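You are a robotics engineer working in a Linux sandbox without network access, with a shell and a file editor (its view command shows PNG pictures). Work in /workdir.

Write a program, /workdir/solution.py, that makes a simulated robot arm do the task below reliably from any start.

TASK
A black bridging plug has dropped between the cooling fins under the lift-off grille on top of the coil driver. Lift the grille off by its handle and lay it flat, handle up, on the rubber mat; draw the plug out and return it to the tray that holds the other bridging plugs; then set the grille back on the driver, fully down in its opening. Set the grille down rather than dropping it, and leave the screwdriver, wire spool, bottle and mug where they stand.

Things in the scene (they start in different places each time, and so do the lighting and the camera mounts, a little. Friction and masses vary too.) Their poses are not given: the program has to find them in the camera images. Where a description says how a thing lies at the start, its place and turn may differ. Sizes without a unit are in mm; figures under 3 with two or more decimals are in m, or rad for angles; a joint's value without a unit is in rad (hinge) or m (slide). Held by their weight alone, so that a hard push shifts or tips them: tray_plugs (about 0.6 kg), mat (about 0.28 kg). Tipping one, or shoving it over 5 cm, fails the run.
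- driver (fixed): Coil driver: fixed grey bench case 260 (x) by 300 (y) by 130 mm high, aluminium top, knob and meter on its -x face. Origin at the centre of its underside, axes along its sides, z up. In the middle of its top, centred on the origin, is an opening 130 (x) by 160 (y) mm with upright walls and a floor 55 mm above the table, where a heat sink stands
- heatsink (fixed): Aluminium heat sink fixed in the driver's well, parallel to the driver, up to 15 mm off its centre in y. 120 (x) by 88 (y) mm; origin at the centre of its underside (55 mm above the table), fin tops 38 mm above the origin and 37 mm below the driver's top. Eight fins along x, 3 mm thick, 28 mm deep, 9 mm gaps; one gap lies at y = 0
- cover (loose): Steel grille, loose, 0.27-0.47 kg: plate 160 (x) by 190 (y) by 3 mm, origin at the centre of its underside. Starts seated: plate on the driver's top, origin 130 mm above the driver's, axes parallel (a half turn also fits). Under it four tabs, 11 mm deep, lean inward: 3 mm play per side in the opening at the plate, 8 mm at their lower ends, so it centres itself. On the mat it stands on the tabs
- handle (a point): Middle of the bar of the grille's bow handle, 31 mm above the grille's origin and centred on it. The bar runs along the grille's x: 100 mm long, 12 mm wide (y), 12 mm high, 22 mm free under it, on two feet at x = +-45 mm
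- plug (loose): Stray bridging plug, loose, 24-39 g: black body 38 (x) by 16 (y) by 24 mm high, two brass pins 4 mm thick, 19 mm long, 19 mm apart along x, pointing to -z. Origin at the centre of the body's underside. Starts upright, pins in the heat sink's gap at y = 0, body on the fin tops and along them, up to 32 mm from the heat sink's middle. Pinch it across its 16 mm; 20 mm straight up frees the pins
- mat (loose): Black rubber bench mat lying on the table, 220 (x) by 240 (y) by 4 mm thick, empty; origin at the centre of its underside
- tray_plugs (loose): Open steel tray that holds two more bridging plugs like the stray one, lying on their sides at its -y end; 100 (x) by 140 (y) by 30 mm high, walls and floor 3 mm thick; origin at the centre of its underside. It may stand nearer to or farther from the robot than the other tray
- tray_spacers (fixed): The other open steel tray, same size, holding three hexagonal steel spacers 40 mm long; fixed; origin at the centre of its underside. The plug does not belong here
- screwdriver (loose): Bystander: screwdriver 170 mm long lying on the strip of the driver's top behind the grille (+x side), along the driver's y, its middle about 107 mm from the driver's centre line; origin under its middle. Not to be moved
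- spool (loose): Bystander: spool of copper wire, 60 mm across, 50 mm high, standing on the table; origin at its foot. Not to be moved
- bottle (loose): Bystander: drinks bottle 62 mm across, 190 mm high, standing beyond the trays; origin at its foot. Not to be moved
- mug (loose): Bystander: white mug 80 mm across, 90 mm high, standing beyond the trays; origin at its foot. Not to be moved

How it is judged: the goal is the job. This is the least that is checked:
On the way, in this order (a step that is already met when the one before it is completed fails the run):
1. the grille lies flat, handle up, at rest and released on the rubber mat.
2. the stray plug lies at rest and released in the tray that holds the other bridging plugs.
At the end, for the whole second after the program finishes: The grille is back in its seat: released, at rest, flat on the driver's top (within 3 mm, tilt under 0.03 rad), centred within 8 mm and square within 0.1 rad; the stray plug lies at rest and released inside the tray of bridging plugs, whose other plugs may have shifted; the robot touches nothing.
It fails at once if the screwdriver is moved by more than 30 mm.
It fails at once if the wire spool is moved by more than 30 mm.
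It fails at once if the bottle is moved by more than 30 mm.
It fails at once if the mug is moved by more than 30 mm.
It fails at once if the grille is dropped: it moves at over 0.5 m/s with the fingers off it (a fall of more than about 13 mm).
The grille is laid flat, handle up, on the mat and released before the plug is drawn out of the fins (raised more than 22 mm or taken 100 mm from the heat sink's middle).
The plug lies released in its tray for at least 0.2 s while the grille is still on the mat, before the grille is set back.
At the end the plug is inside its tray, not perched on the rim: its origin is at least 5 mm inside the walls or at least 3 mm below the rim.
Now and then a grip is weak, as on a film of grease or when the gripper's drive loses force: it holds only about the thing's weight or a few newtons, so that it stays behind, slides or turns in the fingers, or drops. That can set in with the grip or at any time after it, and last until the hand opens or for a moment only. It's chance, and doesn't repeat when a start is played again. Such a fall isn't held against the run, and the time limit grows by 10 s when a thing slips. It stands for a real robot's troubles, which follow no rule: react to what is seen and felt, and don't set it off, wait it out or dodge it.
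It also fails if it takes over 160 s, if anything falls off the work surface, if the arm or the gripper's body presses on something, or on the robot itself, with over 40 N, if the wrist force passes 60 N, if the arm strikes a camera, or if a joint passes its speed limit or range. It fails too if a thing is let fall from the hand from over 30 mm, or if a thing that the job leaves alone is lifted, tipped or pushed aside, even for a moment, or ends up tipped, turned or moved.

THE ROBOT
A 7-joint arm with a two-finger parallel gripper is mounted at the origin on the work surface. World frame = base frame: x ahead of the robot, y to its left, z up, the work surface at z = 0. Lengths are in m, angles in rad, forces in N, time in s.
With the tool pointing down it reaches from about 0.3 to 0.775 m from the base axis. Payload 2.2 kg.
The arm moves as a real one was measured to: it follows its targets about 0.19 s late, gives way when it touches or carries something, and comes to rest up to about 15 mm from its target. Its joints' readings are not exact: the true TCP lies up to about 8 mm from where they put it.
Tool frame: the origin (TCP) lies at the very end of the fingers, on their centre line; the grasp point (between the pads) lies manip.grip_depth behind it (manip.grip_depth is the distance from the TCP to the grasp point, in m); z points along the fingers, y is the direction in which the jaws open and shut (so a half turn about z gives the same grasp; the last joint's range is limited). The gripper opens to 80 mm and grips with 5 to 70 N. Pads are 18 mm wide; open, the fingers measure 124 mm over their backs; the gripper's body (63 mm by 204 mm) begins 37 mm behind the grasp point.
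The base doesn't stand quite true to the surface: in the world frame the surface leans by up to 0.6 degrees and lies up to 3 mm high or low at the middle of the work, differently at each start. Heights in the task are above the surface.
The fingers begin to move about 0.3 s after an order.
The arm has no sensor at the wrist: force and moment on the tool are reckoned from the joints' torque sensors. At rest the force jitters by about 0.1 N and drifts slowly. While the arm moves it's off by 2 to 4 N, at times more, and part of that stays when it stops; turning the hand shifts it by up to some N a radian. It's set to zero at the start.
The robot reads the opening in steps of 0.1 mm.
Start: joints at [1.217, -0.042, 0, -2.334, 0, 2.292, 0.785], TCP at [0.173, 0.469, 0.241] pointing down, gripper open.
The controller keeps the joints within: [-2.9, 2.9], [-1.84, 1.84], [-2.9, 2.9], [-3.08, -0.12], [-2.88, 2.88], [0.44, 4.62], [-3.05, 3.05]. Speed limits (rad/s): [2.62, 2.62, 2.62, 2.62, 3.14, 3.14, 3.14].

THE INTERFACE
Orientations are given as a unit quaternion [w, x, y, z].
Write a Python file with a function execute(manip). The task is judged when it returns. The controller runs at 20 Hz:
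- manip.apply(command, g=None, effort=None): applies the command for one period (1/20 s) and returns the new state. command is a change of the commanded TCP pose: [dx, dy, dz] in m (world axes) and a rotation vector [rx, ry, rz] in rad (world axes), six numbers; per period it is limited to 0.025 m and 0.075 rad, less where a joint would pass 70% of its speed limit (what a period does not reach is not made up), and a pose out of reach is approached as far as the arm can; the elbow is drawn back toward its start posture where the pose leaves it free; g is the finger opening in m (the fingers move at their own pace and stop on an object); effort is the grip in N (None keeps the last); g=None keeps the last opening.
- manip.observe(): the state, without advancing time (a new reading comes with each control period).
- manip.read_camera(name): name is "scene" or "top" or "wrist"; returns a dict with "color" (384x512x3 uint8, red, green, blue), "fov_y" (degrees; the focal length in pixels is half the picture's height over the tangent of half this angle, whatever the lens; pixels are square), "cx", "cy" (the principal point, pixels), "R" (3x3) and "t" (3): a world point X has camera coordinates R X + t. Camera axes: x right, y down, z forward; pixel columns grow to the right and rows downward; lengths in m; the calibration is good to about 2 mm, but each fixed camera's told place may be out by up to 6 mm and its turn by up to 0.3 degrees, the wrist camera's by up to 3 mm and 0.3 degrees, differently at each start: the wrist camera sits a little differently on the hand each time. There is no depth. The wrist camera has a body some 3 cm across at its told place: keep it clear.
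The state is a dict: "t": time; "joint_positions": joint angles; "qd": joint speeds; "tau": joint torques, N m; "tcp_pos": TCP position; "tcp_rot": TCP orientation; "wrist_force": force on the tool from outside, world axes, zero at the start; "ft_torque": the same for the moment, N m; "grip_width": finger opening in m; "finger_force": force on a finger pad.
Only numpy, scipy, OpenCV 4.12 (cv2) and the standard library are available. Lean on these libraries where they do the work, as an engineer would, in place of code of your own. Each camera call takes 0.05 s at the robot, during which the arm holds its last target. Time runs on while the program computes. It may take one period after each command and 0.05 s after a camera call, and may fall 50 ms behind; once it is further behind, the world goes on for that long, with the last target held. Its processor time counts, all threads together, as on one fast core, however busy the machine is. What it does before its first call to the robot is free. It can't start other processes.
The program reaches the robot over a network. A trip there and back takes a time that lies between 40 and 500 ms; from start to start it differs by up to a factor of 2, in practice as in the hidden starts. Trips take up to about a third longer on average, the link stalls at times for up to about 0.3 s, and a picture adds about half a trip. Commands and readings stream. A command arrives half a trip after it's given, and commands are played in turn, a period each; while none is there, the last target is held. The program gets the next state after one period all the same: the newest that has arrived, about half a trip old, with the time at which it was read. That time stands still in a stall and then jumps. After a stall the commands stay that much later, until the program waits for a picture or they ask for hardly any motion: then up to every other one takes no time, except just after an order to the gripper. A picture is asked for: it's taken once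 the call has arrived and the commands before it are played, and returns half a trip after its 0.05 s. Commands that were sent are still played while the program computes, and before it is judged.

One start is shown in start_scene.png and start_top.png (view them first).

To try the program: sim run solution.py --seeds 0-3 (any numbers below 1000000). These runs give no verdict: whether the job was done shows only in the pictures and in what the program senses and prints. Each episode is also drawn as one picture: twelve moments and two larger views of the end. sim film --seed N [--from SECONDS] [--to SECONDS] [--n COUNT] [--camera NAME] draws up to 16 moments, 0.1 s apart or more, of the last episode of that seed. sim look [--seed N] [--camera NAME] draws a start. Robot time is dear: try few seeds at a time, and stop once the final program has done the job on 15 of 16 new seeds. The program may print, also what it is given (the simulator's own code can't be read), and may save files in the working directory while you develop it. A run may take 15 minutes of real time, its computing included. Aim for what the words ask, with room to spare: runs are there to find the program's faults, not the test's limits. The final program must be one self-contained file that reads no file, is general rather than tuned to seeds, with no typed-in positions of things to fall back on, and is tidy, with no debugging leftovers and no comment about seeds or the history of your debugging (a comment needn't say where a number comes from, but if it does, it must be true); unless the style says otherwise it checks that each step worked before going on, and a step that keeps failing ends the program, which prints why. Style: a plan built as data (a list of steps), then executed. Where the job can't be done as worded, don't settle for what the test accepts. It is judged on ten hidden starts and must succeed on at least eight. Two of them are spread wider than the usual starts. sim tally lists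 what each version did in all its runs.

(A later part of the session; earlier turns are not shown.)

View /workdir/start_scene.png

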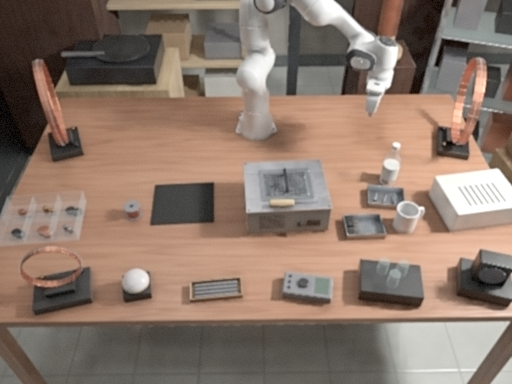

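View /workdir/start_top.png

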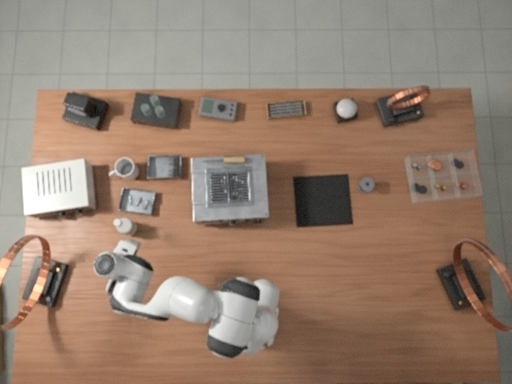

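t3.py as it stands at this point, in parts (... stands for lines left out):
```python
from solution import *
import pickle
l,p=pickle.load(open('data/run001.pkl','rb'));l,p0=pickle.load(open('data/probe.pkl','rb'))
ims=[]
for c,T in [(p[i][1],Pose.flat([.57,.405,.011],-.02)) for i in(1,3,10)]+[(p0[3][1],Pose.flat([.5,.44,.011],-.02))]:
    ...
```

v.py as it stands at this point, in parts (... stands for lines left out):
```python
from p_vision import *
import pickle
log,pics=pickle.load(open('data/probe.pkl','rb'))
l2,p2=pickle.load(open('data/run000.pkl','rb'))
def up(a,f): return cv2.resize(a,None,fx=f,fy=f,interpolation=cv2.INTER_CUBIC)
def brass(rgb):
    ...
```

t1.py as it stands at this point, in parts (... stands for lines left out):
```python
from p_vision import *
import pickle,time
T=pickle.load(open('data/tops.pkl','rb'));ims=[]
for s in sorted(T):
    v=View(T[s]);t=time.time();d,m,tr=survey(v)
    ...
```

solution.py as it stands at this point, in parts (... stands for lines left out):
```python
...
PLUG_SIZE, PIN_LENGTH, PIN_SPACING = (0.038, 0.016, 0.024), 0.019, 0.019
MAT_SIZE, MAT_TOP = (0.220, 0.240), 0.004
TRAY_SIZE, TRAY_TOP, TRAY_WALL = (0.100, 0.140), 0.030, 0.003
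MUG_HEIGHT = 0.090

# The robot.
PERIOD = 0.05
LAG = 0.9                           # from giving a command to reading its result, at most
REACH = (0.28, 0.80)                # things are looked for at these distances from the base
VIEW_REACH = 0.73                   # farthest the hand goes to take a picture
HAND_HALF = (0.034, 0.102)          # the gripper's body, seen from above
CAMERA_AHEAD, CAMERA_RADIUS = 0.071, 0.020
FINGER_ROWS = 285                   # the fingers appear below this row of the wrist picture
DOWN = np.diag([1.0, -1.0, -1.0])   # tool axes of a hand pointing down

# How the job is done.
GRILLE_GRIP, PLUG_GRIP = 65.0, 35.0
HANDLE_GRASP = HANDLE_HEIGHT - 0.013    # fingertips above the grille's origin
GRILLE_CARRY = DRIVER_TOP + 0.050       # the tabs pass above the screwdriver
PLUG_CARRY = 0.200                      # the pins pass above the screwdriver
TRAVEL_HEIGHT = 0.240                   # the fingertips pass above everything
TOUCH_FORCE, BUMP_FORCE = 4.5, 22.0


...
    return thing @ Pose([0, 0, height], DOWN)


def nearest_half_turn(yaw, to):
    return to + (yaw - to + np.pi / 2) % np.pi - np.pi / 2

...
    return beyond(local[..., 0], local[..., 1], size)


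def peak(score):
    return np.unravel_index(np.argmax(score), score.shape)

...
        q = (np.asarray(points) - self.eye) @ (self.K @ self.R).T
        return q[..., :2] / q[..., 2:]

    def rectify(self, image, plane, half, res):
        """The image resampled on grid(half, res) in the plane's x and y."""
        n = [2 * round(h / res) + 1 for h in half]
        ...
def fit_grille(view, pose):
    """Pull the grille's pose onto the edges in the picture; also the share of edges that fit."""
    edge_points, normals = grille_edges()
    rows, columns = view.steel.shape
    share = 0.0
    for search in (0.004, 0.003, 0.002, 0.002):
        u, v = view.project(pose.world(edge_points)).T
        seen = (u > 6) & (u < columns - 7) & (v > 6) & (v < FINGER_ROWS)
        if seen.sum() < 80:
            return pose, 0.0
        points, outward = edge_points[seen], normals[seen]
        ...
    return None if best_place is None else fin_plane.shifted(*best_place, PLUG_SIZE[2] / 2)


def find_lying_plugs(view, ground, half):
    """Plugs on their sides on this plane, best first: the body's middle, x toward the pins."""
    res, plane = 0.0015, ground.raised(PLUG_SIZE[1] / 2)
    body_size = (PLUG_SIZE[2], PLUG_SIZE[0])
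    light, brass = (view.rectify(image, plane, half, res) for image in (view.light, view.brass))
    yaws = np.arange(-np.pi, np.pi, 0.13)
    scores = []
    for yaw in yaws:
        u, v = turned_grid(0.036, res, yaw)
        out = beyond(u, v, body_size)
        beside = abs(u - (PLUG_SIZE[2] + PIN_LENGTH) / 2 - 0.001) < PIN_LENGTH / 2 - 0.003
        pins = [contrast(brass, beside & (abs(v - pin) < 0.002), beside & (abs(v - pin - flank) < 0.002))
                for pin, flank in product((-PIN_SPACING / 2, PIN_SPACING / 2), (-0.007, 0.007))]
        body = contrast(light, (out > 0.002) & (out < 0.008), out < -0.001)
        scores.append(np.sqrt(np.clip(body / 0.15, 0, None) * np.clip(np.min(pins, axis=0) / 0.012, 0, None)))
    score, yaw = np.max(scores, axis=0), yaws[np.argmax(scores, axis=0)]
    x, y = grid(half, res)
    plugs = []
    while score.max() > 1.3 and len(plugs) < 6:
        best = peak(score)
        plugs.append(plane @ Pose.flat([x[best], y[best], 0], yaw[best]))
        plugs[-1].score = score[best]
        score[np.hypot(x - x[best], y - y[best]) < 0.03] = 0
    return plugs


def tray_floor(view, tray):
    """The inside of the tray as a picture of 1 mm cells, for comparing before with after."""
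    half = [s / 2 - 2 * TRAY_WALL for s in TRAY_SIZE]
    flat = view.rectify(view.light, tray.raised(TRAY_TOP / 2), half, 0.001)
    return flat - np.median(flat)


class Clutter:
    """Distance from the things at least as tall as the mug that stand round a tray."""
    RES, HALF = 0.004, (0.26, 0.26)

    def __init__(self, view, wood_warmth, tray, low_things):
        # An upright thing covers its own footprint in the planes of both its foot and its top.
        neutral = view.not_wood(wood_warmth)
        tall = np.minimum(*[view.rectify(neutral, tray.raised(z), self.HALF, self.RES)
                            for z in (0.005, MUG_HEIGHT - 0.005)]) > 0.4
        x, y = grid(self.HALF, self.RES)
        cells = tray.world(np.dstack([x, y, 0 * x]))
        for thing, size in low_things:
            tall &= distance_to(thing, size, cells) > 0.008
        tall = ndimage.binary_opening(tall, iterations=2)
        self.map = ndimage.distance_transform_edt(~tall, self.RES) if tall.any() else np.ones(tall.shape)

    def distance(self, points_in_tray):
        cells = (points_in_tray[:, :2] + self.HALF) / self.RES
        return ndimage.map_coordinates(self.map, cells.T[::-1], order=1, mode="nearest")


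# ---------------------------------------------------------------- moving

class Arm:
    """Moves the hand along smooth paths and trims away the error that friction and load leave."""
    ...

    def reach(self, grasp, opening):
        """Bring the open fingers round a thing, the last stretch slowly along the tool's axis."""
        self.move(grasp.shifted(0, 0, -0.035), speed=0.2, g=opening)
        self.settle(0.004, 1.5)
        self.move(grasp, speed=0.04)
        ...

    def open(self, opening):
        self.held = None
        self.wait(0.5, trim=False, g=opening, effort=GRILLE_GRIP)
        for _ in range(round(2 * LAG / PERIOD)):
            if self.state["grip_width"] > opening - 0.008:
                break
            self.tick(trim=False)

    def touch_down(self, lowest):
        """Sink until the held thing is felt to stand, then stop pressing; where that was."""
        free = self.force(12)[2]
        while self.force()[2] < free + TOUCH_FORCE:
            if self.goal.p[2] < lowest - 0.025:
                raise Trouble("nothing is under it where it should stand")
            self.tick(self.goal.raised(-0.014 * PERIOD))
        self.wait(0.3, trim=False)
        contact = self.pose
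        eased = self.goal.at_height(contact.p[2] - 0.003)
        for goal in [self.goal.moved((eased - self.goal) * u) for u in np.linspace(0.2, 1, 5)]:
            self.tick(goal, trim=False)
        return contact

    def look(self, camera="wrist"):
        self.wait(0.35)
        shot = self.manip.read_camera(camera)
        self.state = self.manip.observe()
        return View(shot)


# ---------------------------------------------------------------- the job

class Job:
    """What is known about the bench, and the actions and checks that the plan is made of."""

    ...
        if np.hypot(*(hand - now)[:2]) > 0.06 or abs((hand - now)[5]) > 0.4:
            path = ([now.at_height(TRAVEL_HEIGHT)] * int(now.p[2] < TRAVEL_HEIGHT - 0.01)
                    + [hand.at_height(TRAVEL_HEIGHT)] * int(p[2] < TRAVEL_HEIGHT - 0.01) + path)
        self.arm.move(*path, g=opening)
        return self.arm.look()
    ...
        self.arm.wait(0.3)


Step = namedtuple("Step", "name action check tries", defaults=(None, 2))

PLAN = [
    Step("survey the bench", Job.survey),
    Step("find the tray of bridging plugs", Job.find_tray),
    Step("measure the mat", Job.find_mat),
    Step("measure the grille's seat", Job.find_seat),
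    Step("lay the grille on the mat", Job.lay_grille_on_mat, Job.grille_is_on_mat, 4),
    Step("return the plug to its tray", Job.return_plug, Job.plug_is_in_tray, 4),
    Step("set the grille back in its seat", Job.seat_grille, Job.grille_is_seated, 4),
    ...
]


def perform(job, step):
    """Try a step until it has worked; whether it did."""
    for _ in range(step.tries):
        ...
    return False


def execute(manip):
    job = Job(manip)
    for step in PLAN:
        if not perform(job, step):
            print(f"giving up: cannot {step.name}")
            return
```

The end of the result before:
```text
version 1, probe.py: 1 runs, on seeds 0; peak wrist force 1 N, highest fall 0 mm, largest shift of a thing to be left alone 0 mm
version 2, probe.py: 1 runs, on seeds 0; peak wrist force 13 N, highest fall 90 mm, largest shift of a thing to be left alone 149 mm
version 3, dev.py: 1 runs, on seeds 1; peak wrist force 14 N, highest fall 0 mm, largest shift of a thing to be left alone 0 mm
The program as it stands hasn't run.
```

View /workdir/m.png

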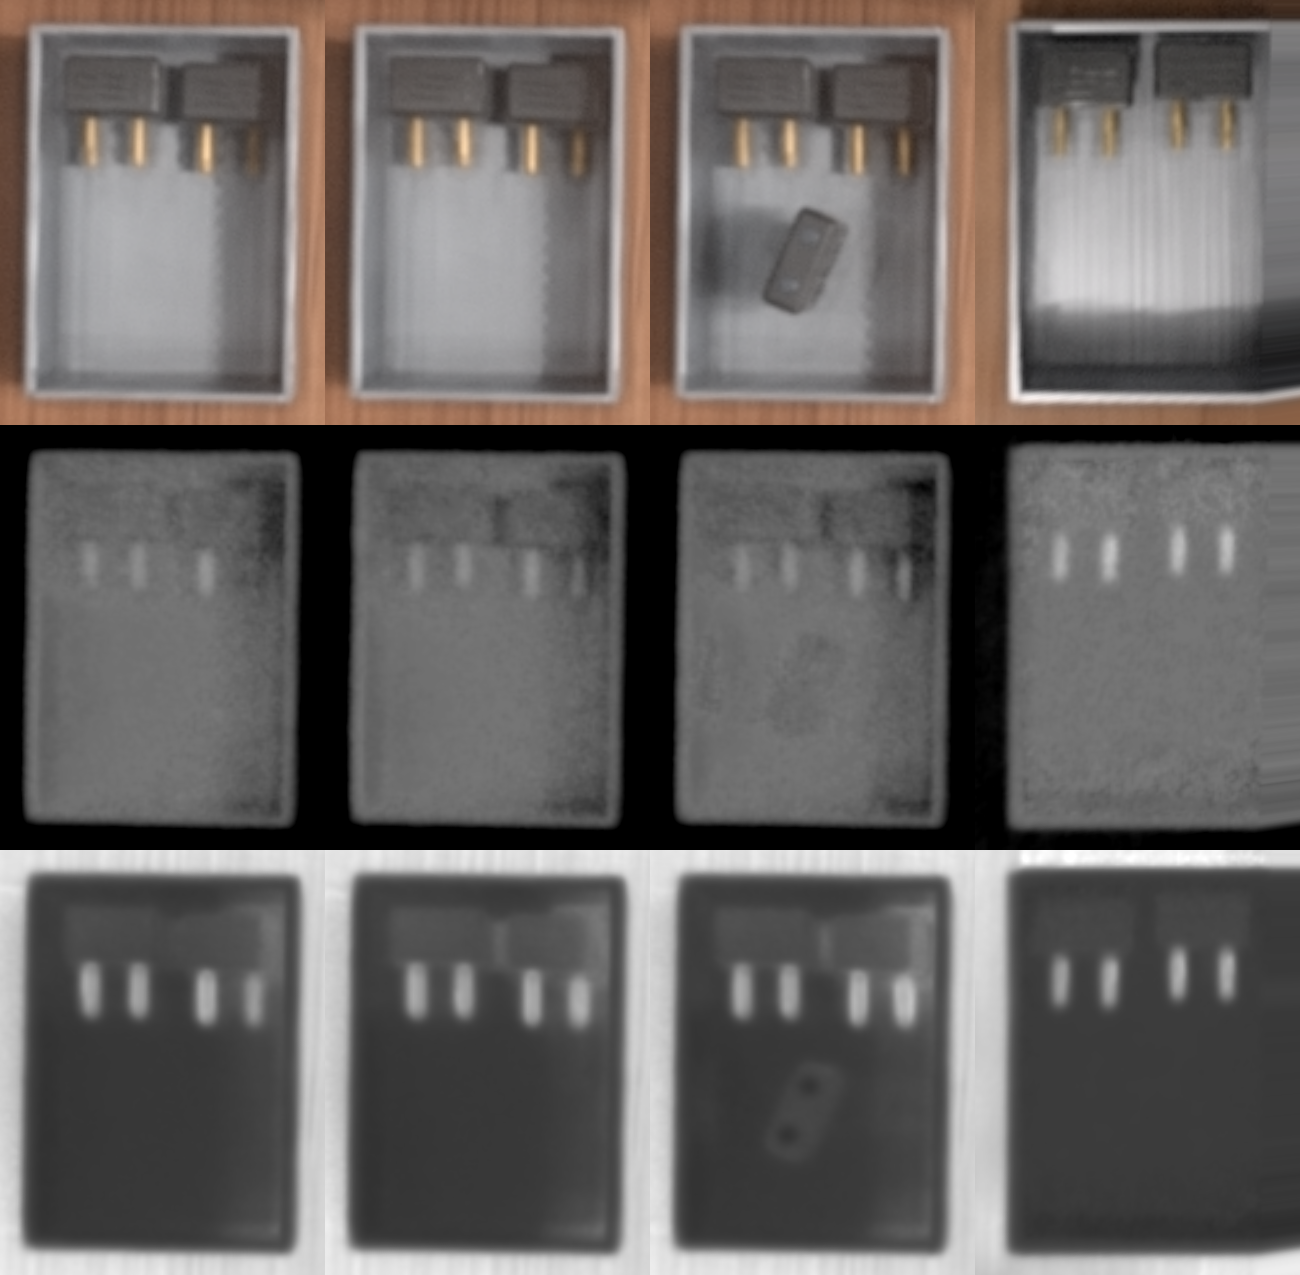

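```bash
cd /workdir; sim film --seed 0 --from 26.5 --to 30.5 --n 8 --camera scene
```

```text
picture: /workdir/pics/part_0_0.png
```

View /workdir/pics/part_0_0.png

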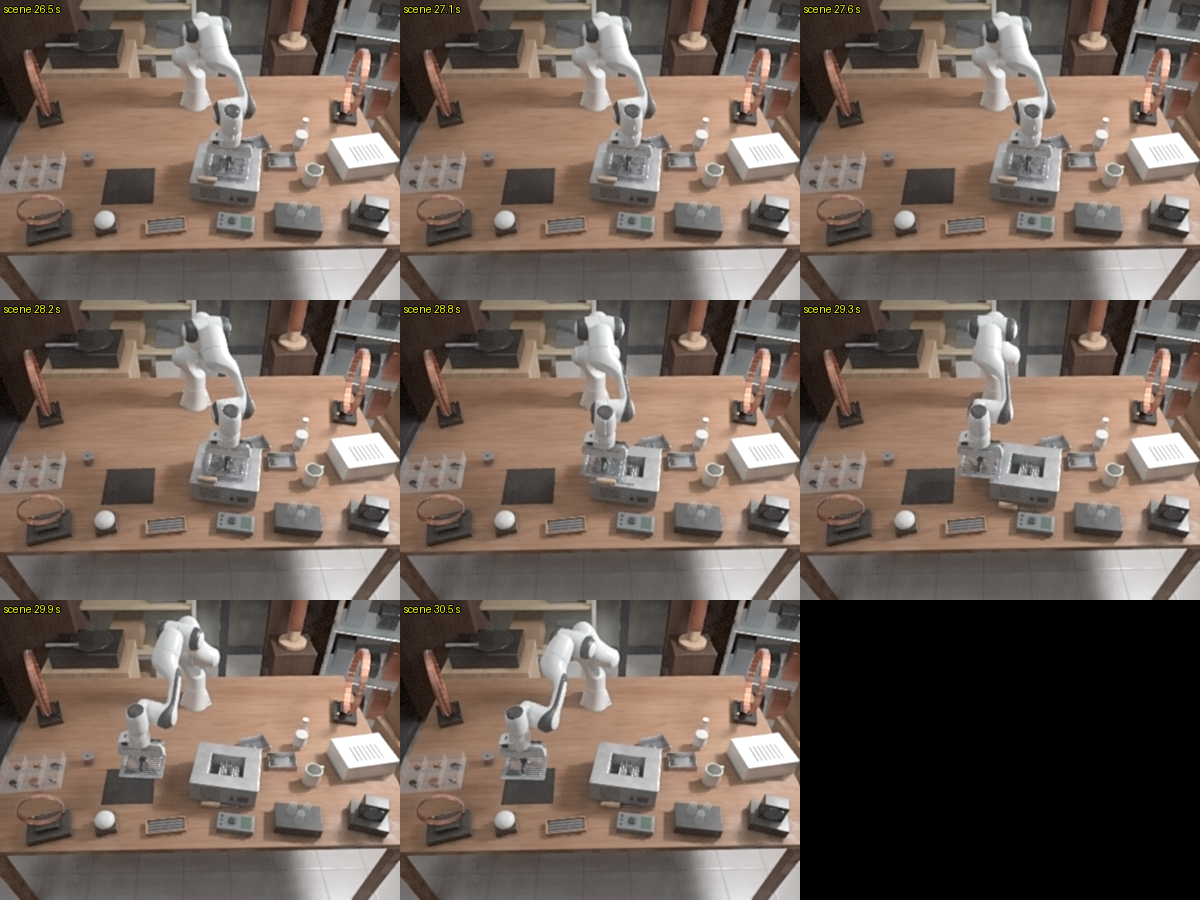

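```bash
cd /workdir; python3 - <<'E'
s=open('solution.py').read()
def rep(a,b):
    global s
    assert s.count(a)==1,a
    s=s.replace(a,b)
def between(a,b,new):
    global s
    i=s.index(a);j=s.index(b,i);s=s[:i]+new+s[j:]
rep("MUG_HEIGHT = 0.090\n","MUG_HEIGHT = 0.090\nSCREWDRIVER_X, SCREWDRIVER_STRIP, SCREWDRIVER_TOP = 0.107, (0.036, 0.260), 0.158   # on the driver\n")
rep("""HAND_HALF = (0.034, 0.102)          # the gripper's body, seen from above
CAMERA_AHEAD, CAMERA_RADIUS = 0.071, 0.020
""","""HAND_HALF = (0.034, 0.102)          # the gripper's body, seen from above
HAND_SPAN = (0.046, 0.150)          # from and to where it and the wrist reach behind the fingertips
FINGER_HALF_WIDTH, FINGER_THICKNESS = 0.010, 0.016
CAMERA_PLACE, CAMERA_RADIUS = (0.071, 0.0, -0.091), 0.022
""")
rep("GRILLE_CARRY = DRIVER_TOP + 0.050 ","GRILLE_CARRY = DRIVER_TOP + 0.056 ")
rep("TOUCH_FORCE, BUMP","PLUG_LEAN = 0.17                        # set down at this lean, a plug tips on to its side\nTOUCH_FORCE, BUMP")
rep('''def peak(score):''','''def distance_to_block(thing, size, top, points):
    """Like distance_to, for a block that ends at this height in the thing's frame."""
    aside, above = distance_to(thing, size, points), thing.local(points)[..., 2] - top
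    return np.where(above > 0, np.hypot(np.maximum(aside, 0), above), aside)


def peak(score):''')
between("def nearest_half_turn","def grid(",'''def hand_yaws(p, yaws):
    """Those of the yaws that the last joint allows for a hand at p."""
    bearing = np.arctan2(p[1], p[0])
    return [yaw for yaw in yaws if -1.8 < yaw - bearing < 2.0 and abs(yaw) < 2.7]


def finger_backs(hand, opening):
    return hand.world([[x * FINGER_HALF_WIDTH, y * (opening / 2 + FINGER_THICKNESS), 0]
                       for x, y in product((-1, 1), repeat=2)])


''')
between("def find_lying_plugs","def tray_floor",'''def find_lying_plugs(view, ground, half):
    """Plugs on their sides on this plane as (score, pose): the body's middle, x toward the pins."""
    res, plane = 0.0015, ground.raised(PLUG_SIZE[1] / 2)
    light, warmth, brass = (view.rectify(image, plane, half, res)
                            for image in (view.light, view.warmth, view.brass))
    yellow = np.dstack([warmth / 0.04, brass / 0.025])      # against steel, and against wood
    yaws = np.arange(-np.pi, np.pi, 0.13)
    scores = []
    for yaw in yaws:
        u, v = turned_grid(0.036, res, yaw)
        out = beyond(u, v, (PLUG_SIZE[2], PLUG_SIZE[0]))
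        beside = abs(u - (PLUG_SIZE[2] + PIN_LENGTH) / 2 - 0.001) < PIN_LENGTH / 2 - 0.003
        pins = [contrast(yellow, beside & (abs(v - pin) < 0.002), beside & (abs(v - pin - flank) < 0.002))
                for pin, flank in product((-PIN_SPACING / 2, PIN_SPACING / 2), (-0.007, 0.007))]
        body = contrast(light, (out > 0.002) & (out < 0.008), out < -0.001)
        scores.append(np.clip(np.min(pins, axis=0).max(axis=2), 0, 3) * np.clip(0.4 + 3 * body, 0, 2))
    score, yaw = np.max(scores, axis=0), yaws[np.argmax(scores, axis=0)]
    x, y = grid(half, res)
    plugs = []
    while score.max() > 0.8:
        best = peak(score)
        plugs.append((score[best], plane @ Pose.flat([x[best], y[best], 0], yaw[best])))
        score[np.hypot(x - x[best], y - y[best]) < 0.03] = 0
    return plugs


def plugs_in_tray(view, tray):
    return [plug for _, plug in find_lying_plugs(view, tray.raised(TRAY_WALL), (0.07, 0.09))
            if distance_to(tray, TRAY_SIZE, plug.p) < -0.005]


''')
between("class Clutter","# ---------------------------------------------------------------- moving",'''class Clutter:
    """Distance from the things at least as tall as the mug that stand round the tray."""
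    RES, HALF = 0.004, (0.3, 0.3)

    def __init__(self, view, wood_warmth, tray_in_view, tray, known_things):
        # An upright thing covers its own footprint in the planes of both its foot and its top.
        neutral, bench = view.not_wood(wood_warmth), Pose(tray_in_view.p)
        tall = np.minimum(*[view.rectify(neutral, bench.raised(z), self.HALF, self.RES)
                            for z in (0.005, MUG_HEIGHT - 0.005)]) > 0.4
        x, y = grid(self.HALF, self.RES)
        cells = bench.world(np.dstack([x, y, 0 * x]))
        for thing, size in known_things:
            tall &= distance_to(thing, size, cells) > 0.008
        tall = ndimage.binary_opening(tall, iterations=2)
        self.map = ndimage.distance_transform_edt(~tall, self.RES) if tall.any() else np.ones(tall.shape)
        self.corner = tray.p[:2] - self.HALF

    def distance(self, points):
        cells = (points[:, :2] - self.corner) / self.RES
        return ndimage.map_coordinates(self.map, cells.T[::-1], order=1, cval=1.0)


''')
rep("g=opening, effort=GRILLE_GRIP)","g=opening)")
between("    def touch_down","    def look",'''    def touch_down(self, lowest):
        """Sink until the held thing is felt to stand, then stop pressing; where that was."""
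        pressing = self.force(12)[2] + TOUCH_FORCE
        while True:
            while self.force()[2] < pressing:
                if self.goal.p[2] < lowest - 0.035:
                    raise Trouble("nothing is under it where it should stand")
                self.tick(self.goal.raised(-0.013 * PERIOD))
            self.wait(0.3, trim=False)
            if self.force(5)[2] > pressing:     # the reading is noisy while the arm moves
                break
            self.tick(self.goal.raised(-0.001))
        contact = self.pose
        for z in np.linspace(self.goal.p[2], contact.p[2] - 0.003, 6)[1:]:
            self.tick(self.goal.at_height(z), trim=False)
        return contact

''')
between("class Job:","Step = namedtuple",'''PlugGrasp = namedtuple("PlugGrasp", "hand width hang")    # hang: plug below the fingertips


class Job:
    """What is known about the bench, and the actions and checks that the plan is made of."""

    def __init__(self, manip):
        self.arm = Arm(manip)
        self.driver = self.seat = self.mat = self.tray = None
        self.rough_trays, self.rough_tray = [], None    # as the top camera has them
        self.wood_warmth = self.clutter = None
        self.tray_free_end = self.tray_before = None
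        self.grille = None              # where the grille was last known to be
        self.grille_in_sight = False    # it has just been measured from where the hand is
        self.grille_fell = False
        self.grille_in_hand = None
        self.plug_grasp = None          # set while the plug is in the hand
        self.plug_last_held = None

    # -- looking round

    def view_from(self, hand, opening=0.08):
        """Take the empty hand over everything to this pose and take a picture."""
        p = hand.p.copy()
        p[:2] *= min(1.0, VIEW_REACH / np.hypot(*p[:2]))
        hand, now = Pose(p, hand.R), self.arm.goal
        path = [hand]
        if np.hypot(*(hand - now)[:2]) > 0.06 or abs((hand - now)[5]) > 0.4:
            path = [pose.at_height(TRAVEL_HEIGHT) for pose in (now, hand)
                    if pose.p[2] < TRAVEL_HEIGHT - 0.01] + path
        self.grille_in_sight = False
        self.arm.move(*path, g=opening)
        return self.arm.look()

    def view_of(self, thing, height):
        return self.view_from(hand_at(thing.p + [0.02, 0, height], 0.0))

    def view_tray(self, rough):
        view = self.view_of(rough, 0.26)
        outline = np.add(TRAY_SIZE, 0.005)      # its walls show at a slant
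        return view, refine_rectangle(view, view.not_wood(self.wood_warmth), rough, outline, TRAY_TOP / 2)

    def survey(self):
        view = self.arm.look("top")
        self.driver, self.mat, trays, self.wood_warmth = find_layout(view)

        def darkest_band(tray):
            floor = view.rectify(view.light, tray.raised(TRAY_TOP / 2), (0.04, 0.062), 0.002)
            return cv2.blur(floor, (35, 9)).min() - np.median(floor)

        self.rough_trays = sorted(trays, key=darkest_band)

    def find_tray(self):
        """Of the two trays, take the one in which brass pins on black bodies are seen."""
        for rough in self.rough_trays:
            view, tray = self.view_tray(rough)
            plugs = plugs_in_tray(view, tray)
            if plugs:
                self.tray, self.rough_tray, self.tray_before = tray, rough, tray_floor(view, tray)
                self.tray_free_end = -np.sign(tray.local(plugs[0].p)[1])
                return
        raise Trouble("neither tray shows bridging plugs")

    def find_mat(self):
        view = self.view_of(self.mat, 0.27)
        rubber = np.median(view.rectify(view.light, self.mat, (0.07, 0.07), 0.004))
        dark = np.clip((rubber + 0.7 - view.light) / 0.3, 0, 1)
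        self.mat = refine_rectangle(view, view.not_wood(self.wood_warmth) * dark, self.mat, MAT_SIZE, MAT_TOP)

    def find_clutter(self):
        known = [(tray, TRAY_SIZE) for tray in self.rough_trays] + [(self.driver, DRIVER_SIZE)]
        self.clutter = Clutter(self.arm.look("top"), self.wood_warmth, self.rough_tray, self.tray, known)

    def find_seat(self):
        """The grille starts in its seat, and so shows where the driver stands."""
        rough = self.driver.raised(DRIVER_TOP)
        view = self.view_from(hand_on(rough.shifted(0.015, 0, 0), 0.14))
        grille = find_grille(view, planes_near(rough, 0.16), 0.045, 0.0015)
        if grille is None or grille.tilt > 0.08:
            raise Trouble("the grille is not to be seen on the driver")
        self.seat = self.grille = grille
        self.grille_in_sight = True
        self.driver = Pose.flat(grille.p - [0, 0, DRIVER_TOP], grille.yaw)
        self.mat, self.tray = (thing.at_height(self.driver.p[2]) for thing in (self.mat, self.tray))
        print(f"driver at {self.driver}\\nmat at {self.mat}\\ntray at {self.tray}")

    def room(self, hand, opening):
        """The gap between the hand and the driver, the screwdriver or the tall things."""
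        x, y = (c.ravel() for c in grid(HAND_HALF, 0.017))
        body = hand.world(np.vstack([np.c_[x, y, 0 * x - back] for back in HAND_SPAN] + [CAMERA_PLACE]))
        strip = self.driver.shifted(SCREWDRIVER_X, 0, 0)
        gaps = np.min([distance_to_block(self.driver, DRIVER_SIZE, DRIVER_TOP, body),
                       distance_to_block(strip, SCREWDRIVER_STRIP, SCREWDRIVER_TOP, body),
                       self.clutter.distance(body)], axis=0)
        gaps[-1] -= CAMERA_RADIUS
        if self.driver.local(hand.p)[2] < DRIVER_TOP - 0.01:
            fingers = finger_backs(hand, opening)
            gaps = np.r_[gaps, np.maximum(distance_to(self.driver, DRIVER_SIZE, fingers),
                                          -distance_to(self.driver, WELL_SIZE, fingers))]
        return gaps.min()

    # -- the grille

    @property
    def place_on_mat(self):
        """Along the mat's sides, and a little off its middle away from the driver."""
        away = self.mat.p - self.driver.p
        return Pose(self.mat.p + 0.006 * away / np.linalg.norm(away), self.mat.R).raised(MAT_TOP + TAB_DEPTH)

    def inspect_grille(self, expected):
        """The grille as seen from straight over where it is expected, or None."""
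        view = self.view_from(hand_on(expected.shifted(0.01, 0, 0), 0.13), 0.06)
        return find_grille(view, planes_near(expected, 0.12), 0.035, 0.0015)

    def locate_grille(self):
        if self.grille_in_sight:
            return
        grille = None if self.grille_fell else self.inspect_grille(self.grille)
        for aside in (0.0, -0.1, 0.1):
            if grille is not None:
                break
            below = Pose.flat([*self.grille.p[:2], 0], self.grille.yaw).shifted(0, aside, 0)
            view = self.view_from(hand_on(below.shifted(0.02, 0, 0), 0.33))
            rough = find_grille(view, planes_after_fall(below), 0.09, 0.0022)
            grille = None if rough is None else self.inspect_grille(rough)
        if grille is None:
            raise Trouble("the grille is not to be found handle up")
        self.grille, self.grille_in_sight, self.grille_fell = grille, True, False
        print(f"grille at {grille}")

    def grip_grille(self):
        """Grip the handle; close beside the driver the hand keeps off and draws the grille to it."""
        self.locate_grille()
        for aside in (0, -0.008, 0.008, -0.016, 0.016, -0.022, 0.022):
            grasp, opening = hand_on(self.grille.shifted(0, aside, 0), HANDLE_GRASP), 0.036 + 2 * abs(aside)
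            if self.room(grasp, opening) > 0.008:
                break
        else:
            raise Trouble("the grille lies where the hand has no room")
        self.grille_in_sight = False
        self.arm.reach(grasp, opening)
        self.arm.close(HANDLE_WIDTH, GRILLE_GRIP)
        x, _, z = self.arm.pose.local(self.grille.p)
        self.grille_in_hand = Pose([x, 0, z], DOWN)

    def hand_for(self, grille):
        return grille @ self.grille_in_hand.inverse()

    def measure_grille_in_hand(self):
        """See how the grille hangs, since it may have slid or turned in the fingers."""
        self.arm.wait(0.25)
        view = self.arm.look()
        hand, handle = self.arm.pose, Pose([0, 0, HANDLE_HEIGHT])
        for turn, slide in product((0, 0.07, -0.07, 0.15, -0.15, 0.25, -0.25), (0, 0.006, 0.012)):
            slip = Pose([0, 0, -slide], Rotation.from_euler("y", turn).as_matrix())
            grille, share = fit_grille(view, hand @ self.grille_in_hand @ handle @ slip @ handle.inverse())
            if share > 0.6:
                self.grille_in_hand = hand.inverse() @ grille
                return
        print("the grille's pose in the hand cannot be seen: going by the grasp")

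    def carry_grille_over(self, target):
        """Raise it, and over the driver keep to the half away from the screwdriver."""
        arm, height = self.arm, self.driver.p[2] + GRILLE_CARRY
        grille = arm.goal @ self.grille_in_hand
        raised = grille.at_height(height + GRILLE_SIZE[1] / 2 * np.sin(grille.tilt))
        arm.move(self.hand_for(grille.raised(0.02)), self.hand_for(raised), speed=0.15, blend=0.5)
        path = [target.at_height(height)]
        here, there = self.driver.local([grille.p, target.p])
        if max(here[0], there[0]) > 0.01 and abs(here[1] - there[1]) > 0.22:
            path.insert(0, self.driver.shifted(-0.015, np.sign(here[1] + there[1]) * 0.2, GRILLE_CARRY))
        arm.move(*map(self.hand_for, path), speed=0.35, blend=0.6)

    def move_grille(self, target, play):
        """Set the grille down at the target, to within `play` of its height, and let go."""
        arm = self.arm
        if not arm.held:
            self.grip_grille()
        self.carry_grille_over(target)
        self.measure_grille_in_hand()
        stand = self.hand_for(target)
        arm.move(stand.at_height(arm.goal.p[2]), stand.raised(0.026), speed=0.2)
        arm.settle(0.003, 2.0)
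        too_high = arm.touch_down(stand.p[2] - play).p[2] - stand.p[2]
        if too_high > play:
            raise Trouble(f"the grille comes to stand {1000 * too_high:.0f} mm too high")
        self.grille, self.grille_in_hand = target, None
        arm.open(0.05)

    def lay_grille_on_mat(self):
        self.move_grille(self.place_on_mat, 0.012)

    def seat_grille(self):
        self.move_grille(self.seat, 0.006)

    def grille_is_on_mat(self):
        self.locate_grille()
        corners = self.grille.world([[x * GRILLE_SIZE[0], y * GRILLE_SIZE[1], 0]
                                     for x, y in product((-0.5, 0.5), repeat=2)])
        return (self.grille.tilt < 0.07 and self.grille.p[2] < self.place_on_mat.p[2] + 0.02
                and distance_to(self.mat, MAT_SIZE, corners).max() < 0)

    def grille_is_seated(self):
        self.locate_grille()
        off = self.grille - self.seat
        return (np.hypot(*off[:2]) < 0.007 and off[2] < 0.004
                and np.hypot(*off[3:5]) < 0.04 and abs(off[5]) < 0.07)

    # -- the plug

    def fallen_plug_in(self, view, around, half, heights):
        """The clearest plug outside the tray that lies on a surface at one of these heights."""
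        def height_under(point):
            if distance_to(self.driver, WELL_SIZE, point) < 0:
                return FIN_TOP
            return DRIVER_TOP if distance_to(self.driver, DRIVER_SIZE, point) < 0 else 0.0

        found = [(score, plug) for z in heights
                 for score, plug in find_lying_plugs(view, Pose(around.p).at_height(self.driver.p[2] + z), half)
                 if height_under(plug.p) == z and view.shows(plug.p)
                 and distance_to(self.tray, TRAY_SIZE, plug.p) > 0.01]
        return max(found, key=lambda item: item[0])[1] if found else None

    def grasp_of_lying_plug(self, plug):
        """Across the body's length if there is room, else from the body's top to the pins' tips."""
        print(f"plug lying at {plug}")
        tips = 0.004
        grasps = []
        for quarter in range(-3, 4):
            width, middle = ((PLUG_SIZE[2] + PIN_LENGTH, PIN_LENGTH / 2) if quarter % 2 else (PLUG_SIZE[0], 0))
            p = plug.world([middle, 0, tips - PLUG_SIZE[1] / 2])
            grasps += [PlugGrasp(hand_at(p, yaw), width, tips)
                       for yaw in hand_yaws(p, [plug.yaw + quarter * np.pi / 2])]

        def room(grasp):
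            return self.room(grasp.hand, grasp.width + 0.018)

        best = max(grasps, key=lambda grasp: min(room(grasp), 0.01) - grasp.width - 0.001 * abs(grasp.hand.yaw))
        if room(best) < 0.001:
            raise Trouble("the plug lies where the hand has no room")
        return best

    def search_well(self):
        view = self.view_from(hand_on(self.driver.shifted(-0.02, 0, 0), TRAVEL_HEIGHT + 0.01), 0.06)
        if self.plug_last_held is not None:
            plug = self.fallen_plug_in(view, self.driver, (0.08, 0.09), [FIN_TOP])
            if plug is not None:
                return self.grasp_of_lying_plug(plug)
        plug = find_standing_plug(view, self.driver)
        if plug is None:
            return None
        print(f"plug standing at {plug}")
        tips = PLUG_SIZE[2] / 2 - 0.004
        return PlugGrasp(hand_on(plug, tips - PLUG_SIZE[2] / 2), PLUG_SIZE[1], tips + PIN_LENGTH)

    def search_bench(self):
        """Look for the plug round where it was last held, and on toward the tray."""
        if self.plug_last_held is None:
            return None
        lost = self.plug_last_held.at_height(0)
        for below in (lost, Pose((lost.p + self.tray.p) / 2), self.tray):
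            rough = self.fallen_plug_in(self.view_of(below, 0.3), below, (0.15, 0.2), [DRIVER_TOP, 0.0])
            if rough is not None:
                view = self.view_from(hand_at([*rough.p[:2] - [0.01, 0], TRAVEL_HEIGHT], 0.0))
                plug = self.fallen_plug_in(view, rough, (0.05, 0.05), [DRIVER_TOP, 0.0])
                if plug is not None:
                    return self.grasp_of_lying_plug(plug)
        return None

    def grip_plug(self):
        arm, lost = self.arm, self.plug_last_held
        if lost is None or distance_to(self.driver, WELL_SIZE, lost.p) < 0:
            grasp = self.search_well() or self.search_bench()
        else:
            grasp = self.search_bench() or self.search_well()
        if grasp is None:
            raise Trouble("the plug is not to be found")
        arm.move(grasp.hand.at_height(arm.goal.p[2]), g=grasp.width + 0.018)
        if grasp.hand.p[2] < FIN_TOP:       # it will go down beside other things
            arm.settle(0.006, 1.0)
        self.plug_last_held = grasp.hand
        arm.reach(grasp.hand, grasp.width + 0.018)
        arm.close(grasp.width, PLUG_GRIP)
        self.plug_grasp = grasp._replace(hang=grasp.hang + arm.pose.p[2] - grasp.hand.p[2])

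    def place_in_tray(self, opening):
        """The hand that sets the plug on the tray's free end, turned so as to have room."""
        grasp = self.plug_grasp
        upright = grasp.hang > PIN_LENGTH
        free_floor = self.tray.shifted(0, 0.021 * self.tray_free_end, 0)
        free_size = (TRAY_SIZE[0] - 2 * TRAY_WALL, 0.090)

        def options():
            yaws = hand_yaws(self.tray.p, np.arange(-2.7, 2.7, 0.15))
            for yaw, lean in product(yaws, (-PLUG_LEAN, PLUG_LEAN) if upright else (0.0,)):
                if abs(yaw - grasp.hand.yaw) < 2.8:
                    R = hand_at([0, 0, 0], yaw).R @ Rotation.from_euler("x", lean).as_matrix()
                    for x, y in product((-0.012, 0, 0.012), (-0.02, -0.01, 0, 0.01)):
                        p = free_floor.world([x, y * self.tray_free_end, TRAY_WALL + grasp.hang])
                        yield Pose(p, R), np.sign(lean)

        def merit(option):
            hand, fall = option
            plug = hand.world([[x, y * fall, 0] for x, y in product((-0.019, 0.019), (-0.006, 0.038))])
            crowding = distance_to(free_floor, free_size, np.vstack([plug, finger_backs(hand, opening)]))
            return (min(self.room(hand, opening), 0.03) - 0.4 * max(crowding.max(), -0.008)
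                    - 0.002 * abs(hand.yaw))

        hand, _ = max(options(), key=merit)
        print(f"{1000 * self.room(hand, opening):.0f} mm of room for the hand at the tray")
        if self.room(hand, opening) < 0.004:
            raise Trouble("there is no room for the hand at the tray")
        return hand

    def return_plug(self):
        arm = self.arm
        if not arm.held:
            self.grip_plug()
        opening = self.plug_grasp.width + 0.014
        place = self.place_in_tray(opening)
        height = self.driver.p[2] + PLUG_CARRY
        arm.move(arm.goal.raised(0.025), arm.goal.at_height(height), speed=0.2, blend=0.5)
        arm.move(place.at_height(height))
        arm.settle(0.008, 1.0)
        arm.move(place.raised(0.022), speed=0.2)
        arm.settle(0.004, 1.0)
        self.plug_last_held = arm.touch_down(place.p[2] - 0.012)
        self.plug_grasp = None
        arm.open(opening)
        arm.move(arm.goal.raised(0.025), speed=0.05)
        arm.move(arm.goal.at_height(TRAVEL_HEIGHT), speed=0.3)

    def plug_is_in_tray(self):
        """A third plug, or a dark patch of its size that was not there before, is in the tray."""
        if self.plug_last_held is None or distance_to(self.tray, TRAY_SIZE, self.plug_last_held.p) > 0.1:
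            return False
        view, tray = self.view_tray(self.rough_tray)
        darkened = ndimage.binary_opening(self.tray_before - tray_floor(view, tray) > 0.25, np.ones((8, 8)))
        return darkened.sum() > 250 or len(plugs_in_tray(view, tray)) > 2

    # -- after trouble, and at the end

    def free_hand(self):
        """Note where a thing was lost, open the empty fingers and back off along the tool's axis."""
        arm = self.arm
        if self.grille_in_hand is not None:
            lost = arm.pose @ self.grille_in_hand
            over = [place for place in (self.seat, self.place_on_mat) if np.hypot(*(place - lost)[:2]) < 0.03]
            self.grille, self.grille_fell, self.grille_in_hand = (over + [lost])[0], not over, None
        if self.plug_grasp is not None:
            self.plug_last_held, self.plug_grasp = arm.pose, None
        self.grille_in_sight = False
        arm.open(np.clip(arm.state["grip_width"] + 0.012, 0.034, 0.08))
        if arm.goal.p[2] < self.driver.p[2] + PLUG_CARRY - 0.01:
            arm.move(arm.goal.shifted(0, 0, -0.045), speed=0.15, guard=False)

    def withdraw(self):
        self.arm.move(self.arm.goal.at_height(max(self.arm.goal.p[2], TRAVEL_HEIGHT)))


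''')
rep('''    Step("measure the mat", Job.find_mat),
''','''    Step("measure the mat", Job.find_mat),
    Step("see what stands round the tray", Job.find_clutter),
''')
between("def perform(","def execute",'''def attempt(job, step):
    """One try at a step: None if it has worked, else why not."""
    why = None
    try:
        step.action(job)
    except Trouble as trouble:
        why = str(trouble)
        if step.check is None or job.arm.held:
            return why
        job.free_hand()
    if step.check is None:
        return None
    # What slipped may have come to lie where it belongs, so the check has the last word.
    try:
        if not step.check(job):
            return why or "its check does not hold"
    except Trouble as trouble:
        return f"{why}, and {trouble}" if why else str(trouble)
    if why:
        print(f"{step.name}: {why}, but it lies where it belongs")
    return None


''')
between("    for step in PLAN:","            return\n",'''    for step in PLAN:
        for _ in range(step.tries):
            why = attempt(job, step)
            print(f"{job.arm.state['t']:5.1f} s  {step.name}: {why or 'done'}")
            if why is None:
                break
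        else:
            print(f"giving up: cannot {step.name}: {why}")
''')
rep('''    def rectify(self''','''    def shows(self, points):
        """Whether points are well inside the wrist picture and clear of the fingers."""
        u, v = self.project(points).T
        return (u > 6) & (u < self.grey.shape[1] - 7) & (v > 6) & (v < FINGER_ROWS)

    def rectify(self''')
rep('''        u, v = view.project(pose.world(edge_points)).T
        seen = (u > 6) & (u < columns - 7) & (v > 6) & (v < FINGER_ROWS)
''','''        seen = view.shows(pose.world(edge_points))
''')
rep("    rows, columns = view.steel.shape\n","")
open('solution.py','w').write(s)
E
cat > t3.py <<'E'
from solution import *
import pickle,time
l,p=pickle.load(open('data/run001.pkl','rb'));l,p0=pickle.load(open('data/probe.pkl','rb'));l,p2=pickle.load(open('data/run000.pkl','rb'))
for name,c,z in [(i,p[i][1],z) for i,z in((1,0),(2,0),(3,0),(10,0),(9,.093),(9,.13),(4,0))]+[('p',p0[3][1],0),('w',p2[10][1],.1),('w',p2[10][1],.137)]:
    v=View(c);d=v.R[2];o=v.eye+d*(z-v.eye[2])/d[2];t=time.time()
    print(name,[(round(float(s),1),q.p.round(3)) for s,q in find_lying_plugs(v,Pose(o),(.15,.2)) if v.shows(q.p)],round(time.time()-t,2))
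# placement planning over the offline layouts
T=pickle.load(open('data/tops.pkl','rb'));ims=[]
for s in sorted(T):
    if s==1: continue
    v=View(T[s]);j=Job.__new__(Job)
    class A: look=lambda self,c:v
    j.arm=A();j.survey();j.tray=j.rough_tray=j.rough_trays[0];j.tray_free_end=np.sign(j.tray.R[1,1]);j.find_clutter()
    j.plug_grasp=PlugGrasp(hand_at([.6,0,.1],0),.016,.027);t=time.time()
    try:h=j.place_in_tray(.03)
    except Trouble as e: print(s,e);continue
    print('   ',s,round(time.time()-t,2))
    G=Pose.flat([*j.tray.p[:2],.06],np.pi/2);im=v.rectify(T[s]['color'][...,::-1].copy(),Pose(j.tray.p).raised(.05),(.2,.2),.002)
    x,y=grid((.2,.2),.002);d=j.clutter.distance(np.c_[x.ravel(),y.ravel()]+j.tray.p[:2]).reshape(x.shape);im[d<.001]=im[d<.001]*[.3,.3,1]
    px=lambda P:np.int32((P[...,:2]-j.tray.p[:2])/.002+100)
    cv2.polylines(im,[px(h.world([[a*.034,b*.102,-.046] for a,b in[(1,1),(1,-1),(-1,-1),(-1,1)]]))],True,(255,0,0));cv2.circle(im,tuple(px(h.world(CAMERA_PLACE))),11,(255,0,0))
    cv2.polylines(im,[px(j.driver.world([[a*.13,b*.15,0] for a,b in[(1,1),(1,-1),(-1,-1),(-1,1)]]))],True,(0,255,0))
    cv2.line(im,tuple(px(h.world([0,0,.027]))),tuple(px(h.world([0,0,-.22]))),(0,255,255),2)
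    ims.append(cv2.putText(im,'%d: %d'%(s,j.room(h,.03)*1e3),(3,14),0,.5,(0,255,255)))
while len(ims)%7: ims.append(ims[0]*0)
cv2.imwrite('m.png',np.vstack([np.hstack(ims[i:i+7]) for i in range(0,len(ims),7)]))
E
python3 t3.py | head -16
```

```text
1 [(2.5, array([0.543, 0.355, 0.008])), (2.3, array([0.599, 0.359, 0.008])), (1.7, array([0.6  , 0.404, 0.008])), (0.8, array([0.543, 0.394, 0.008]))] 1.33
2 [] 1.22
3 [(2.7, array([0.599, 0.361, 0.008])), (2.5, array([0.543, 0.356, 0.008])), (2.1, array([0.6  , 0.404, 0.008]))] 1.22
10 [(2.9, array([0.6  , 0.361, 0.008])), (2.4, array([0.558, 0.354, 0.008])), (1.7, array([0.601, 0.403, 0.008]))] 1.23
9 [(1.1, array([0.542, 0.335, 0.101]))] 1.23
9 [(1.1, array([0.559, 0.313, 0.138]))] 1.22
4 [] 1.24
p [(1.1, array([0.466, 0.384, 0.008]))] 1.2
w [(1.3, array([0.58 , 0.094, 0.108])), (0.9, array([0.662, 0.199, 0.108])), (0.8, array([0.593, 0.329, 0.108]))] 1.22
w [(1.2, array([0.614, 0.096, 0.145]))] 1.24
39 mm of room for the hand at the tray
    0 0.11
51 mm of room for the hand at the tray
    2 0.1
79 mm of room for the hand at the tray
    3 0.1
```

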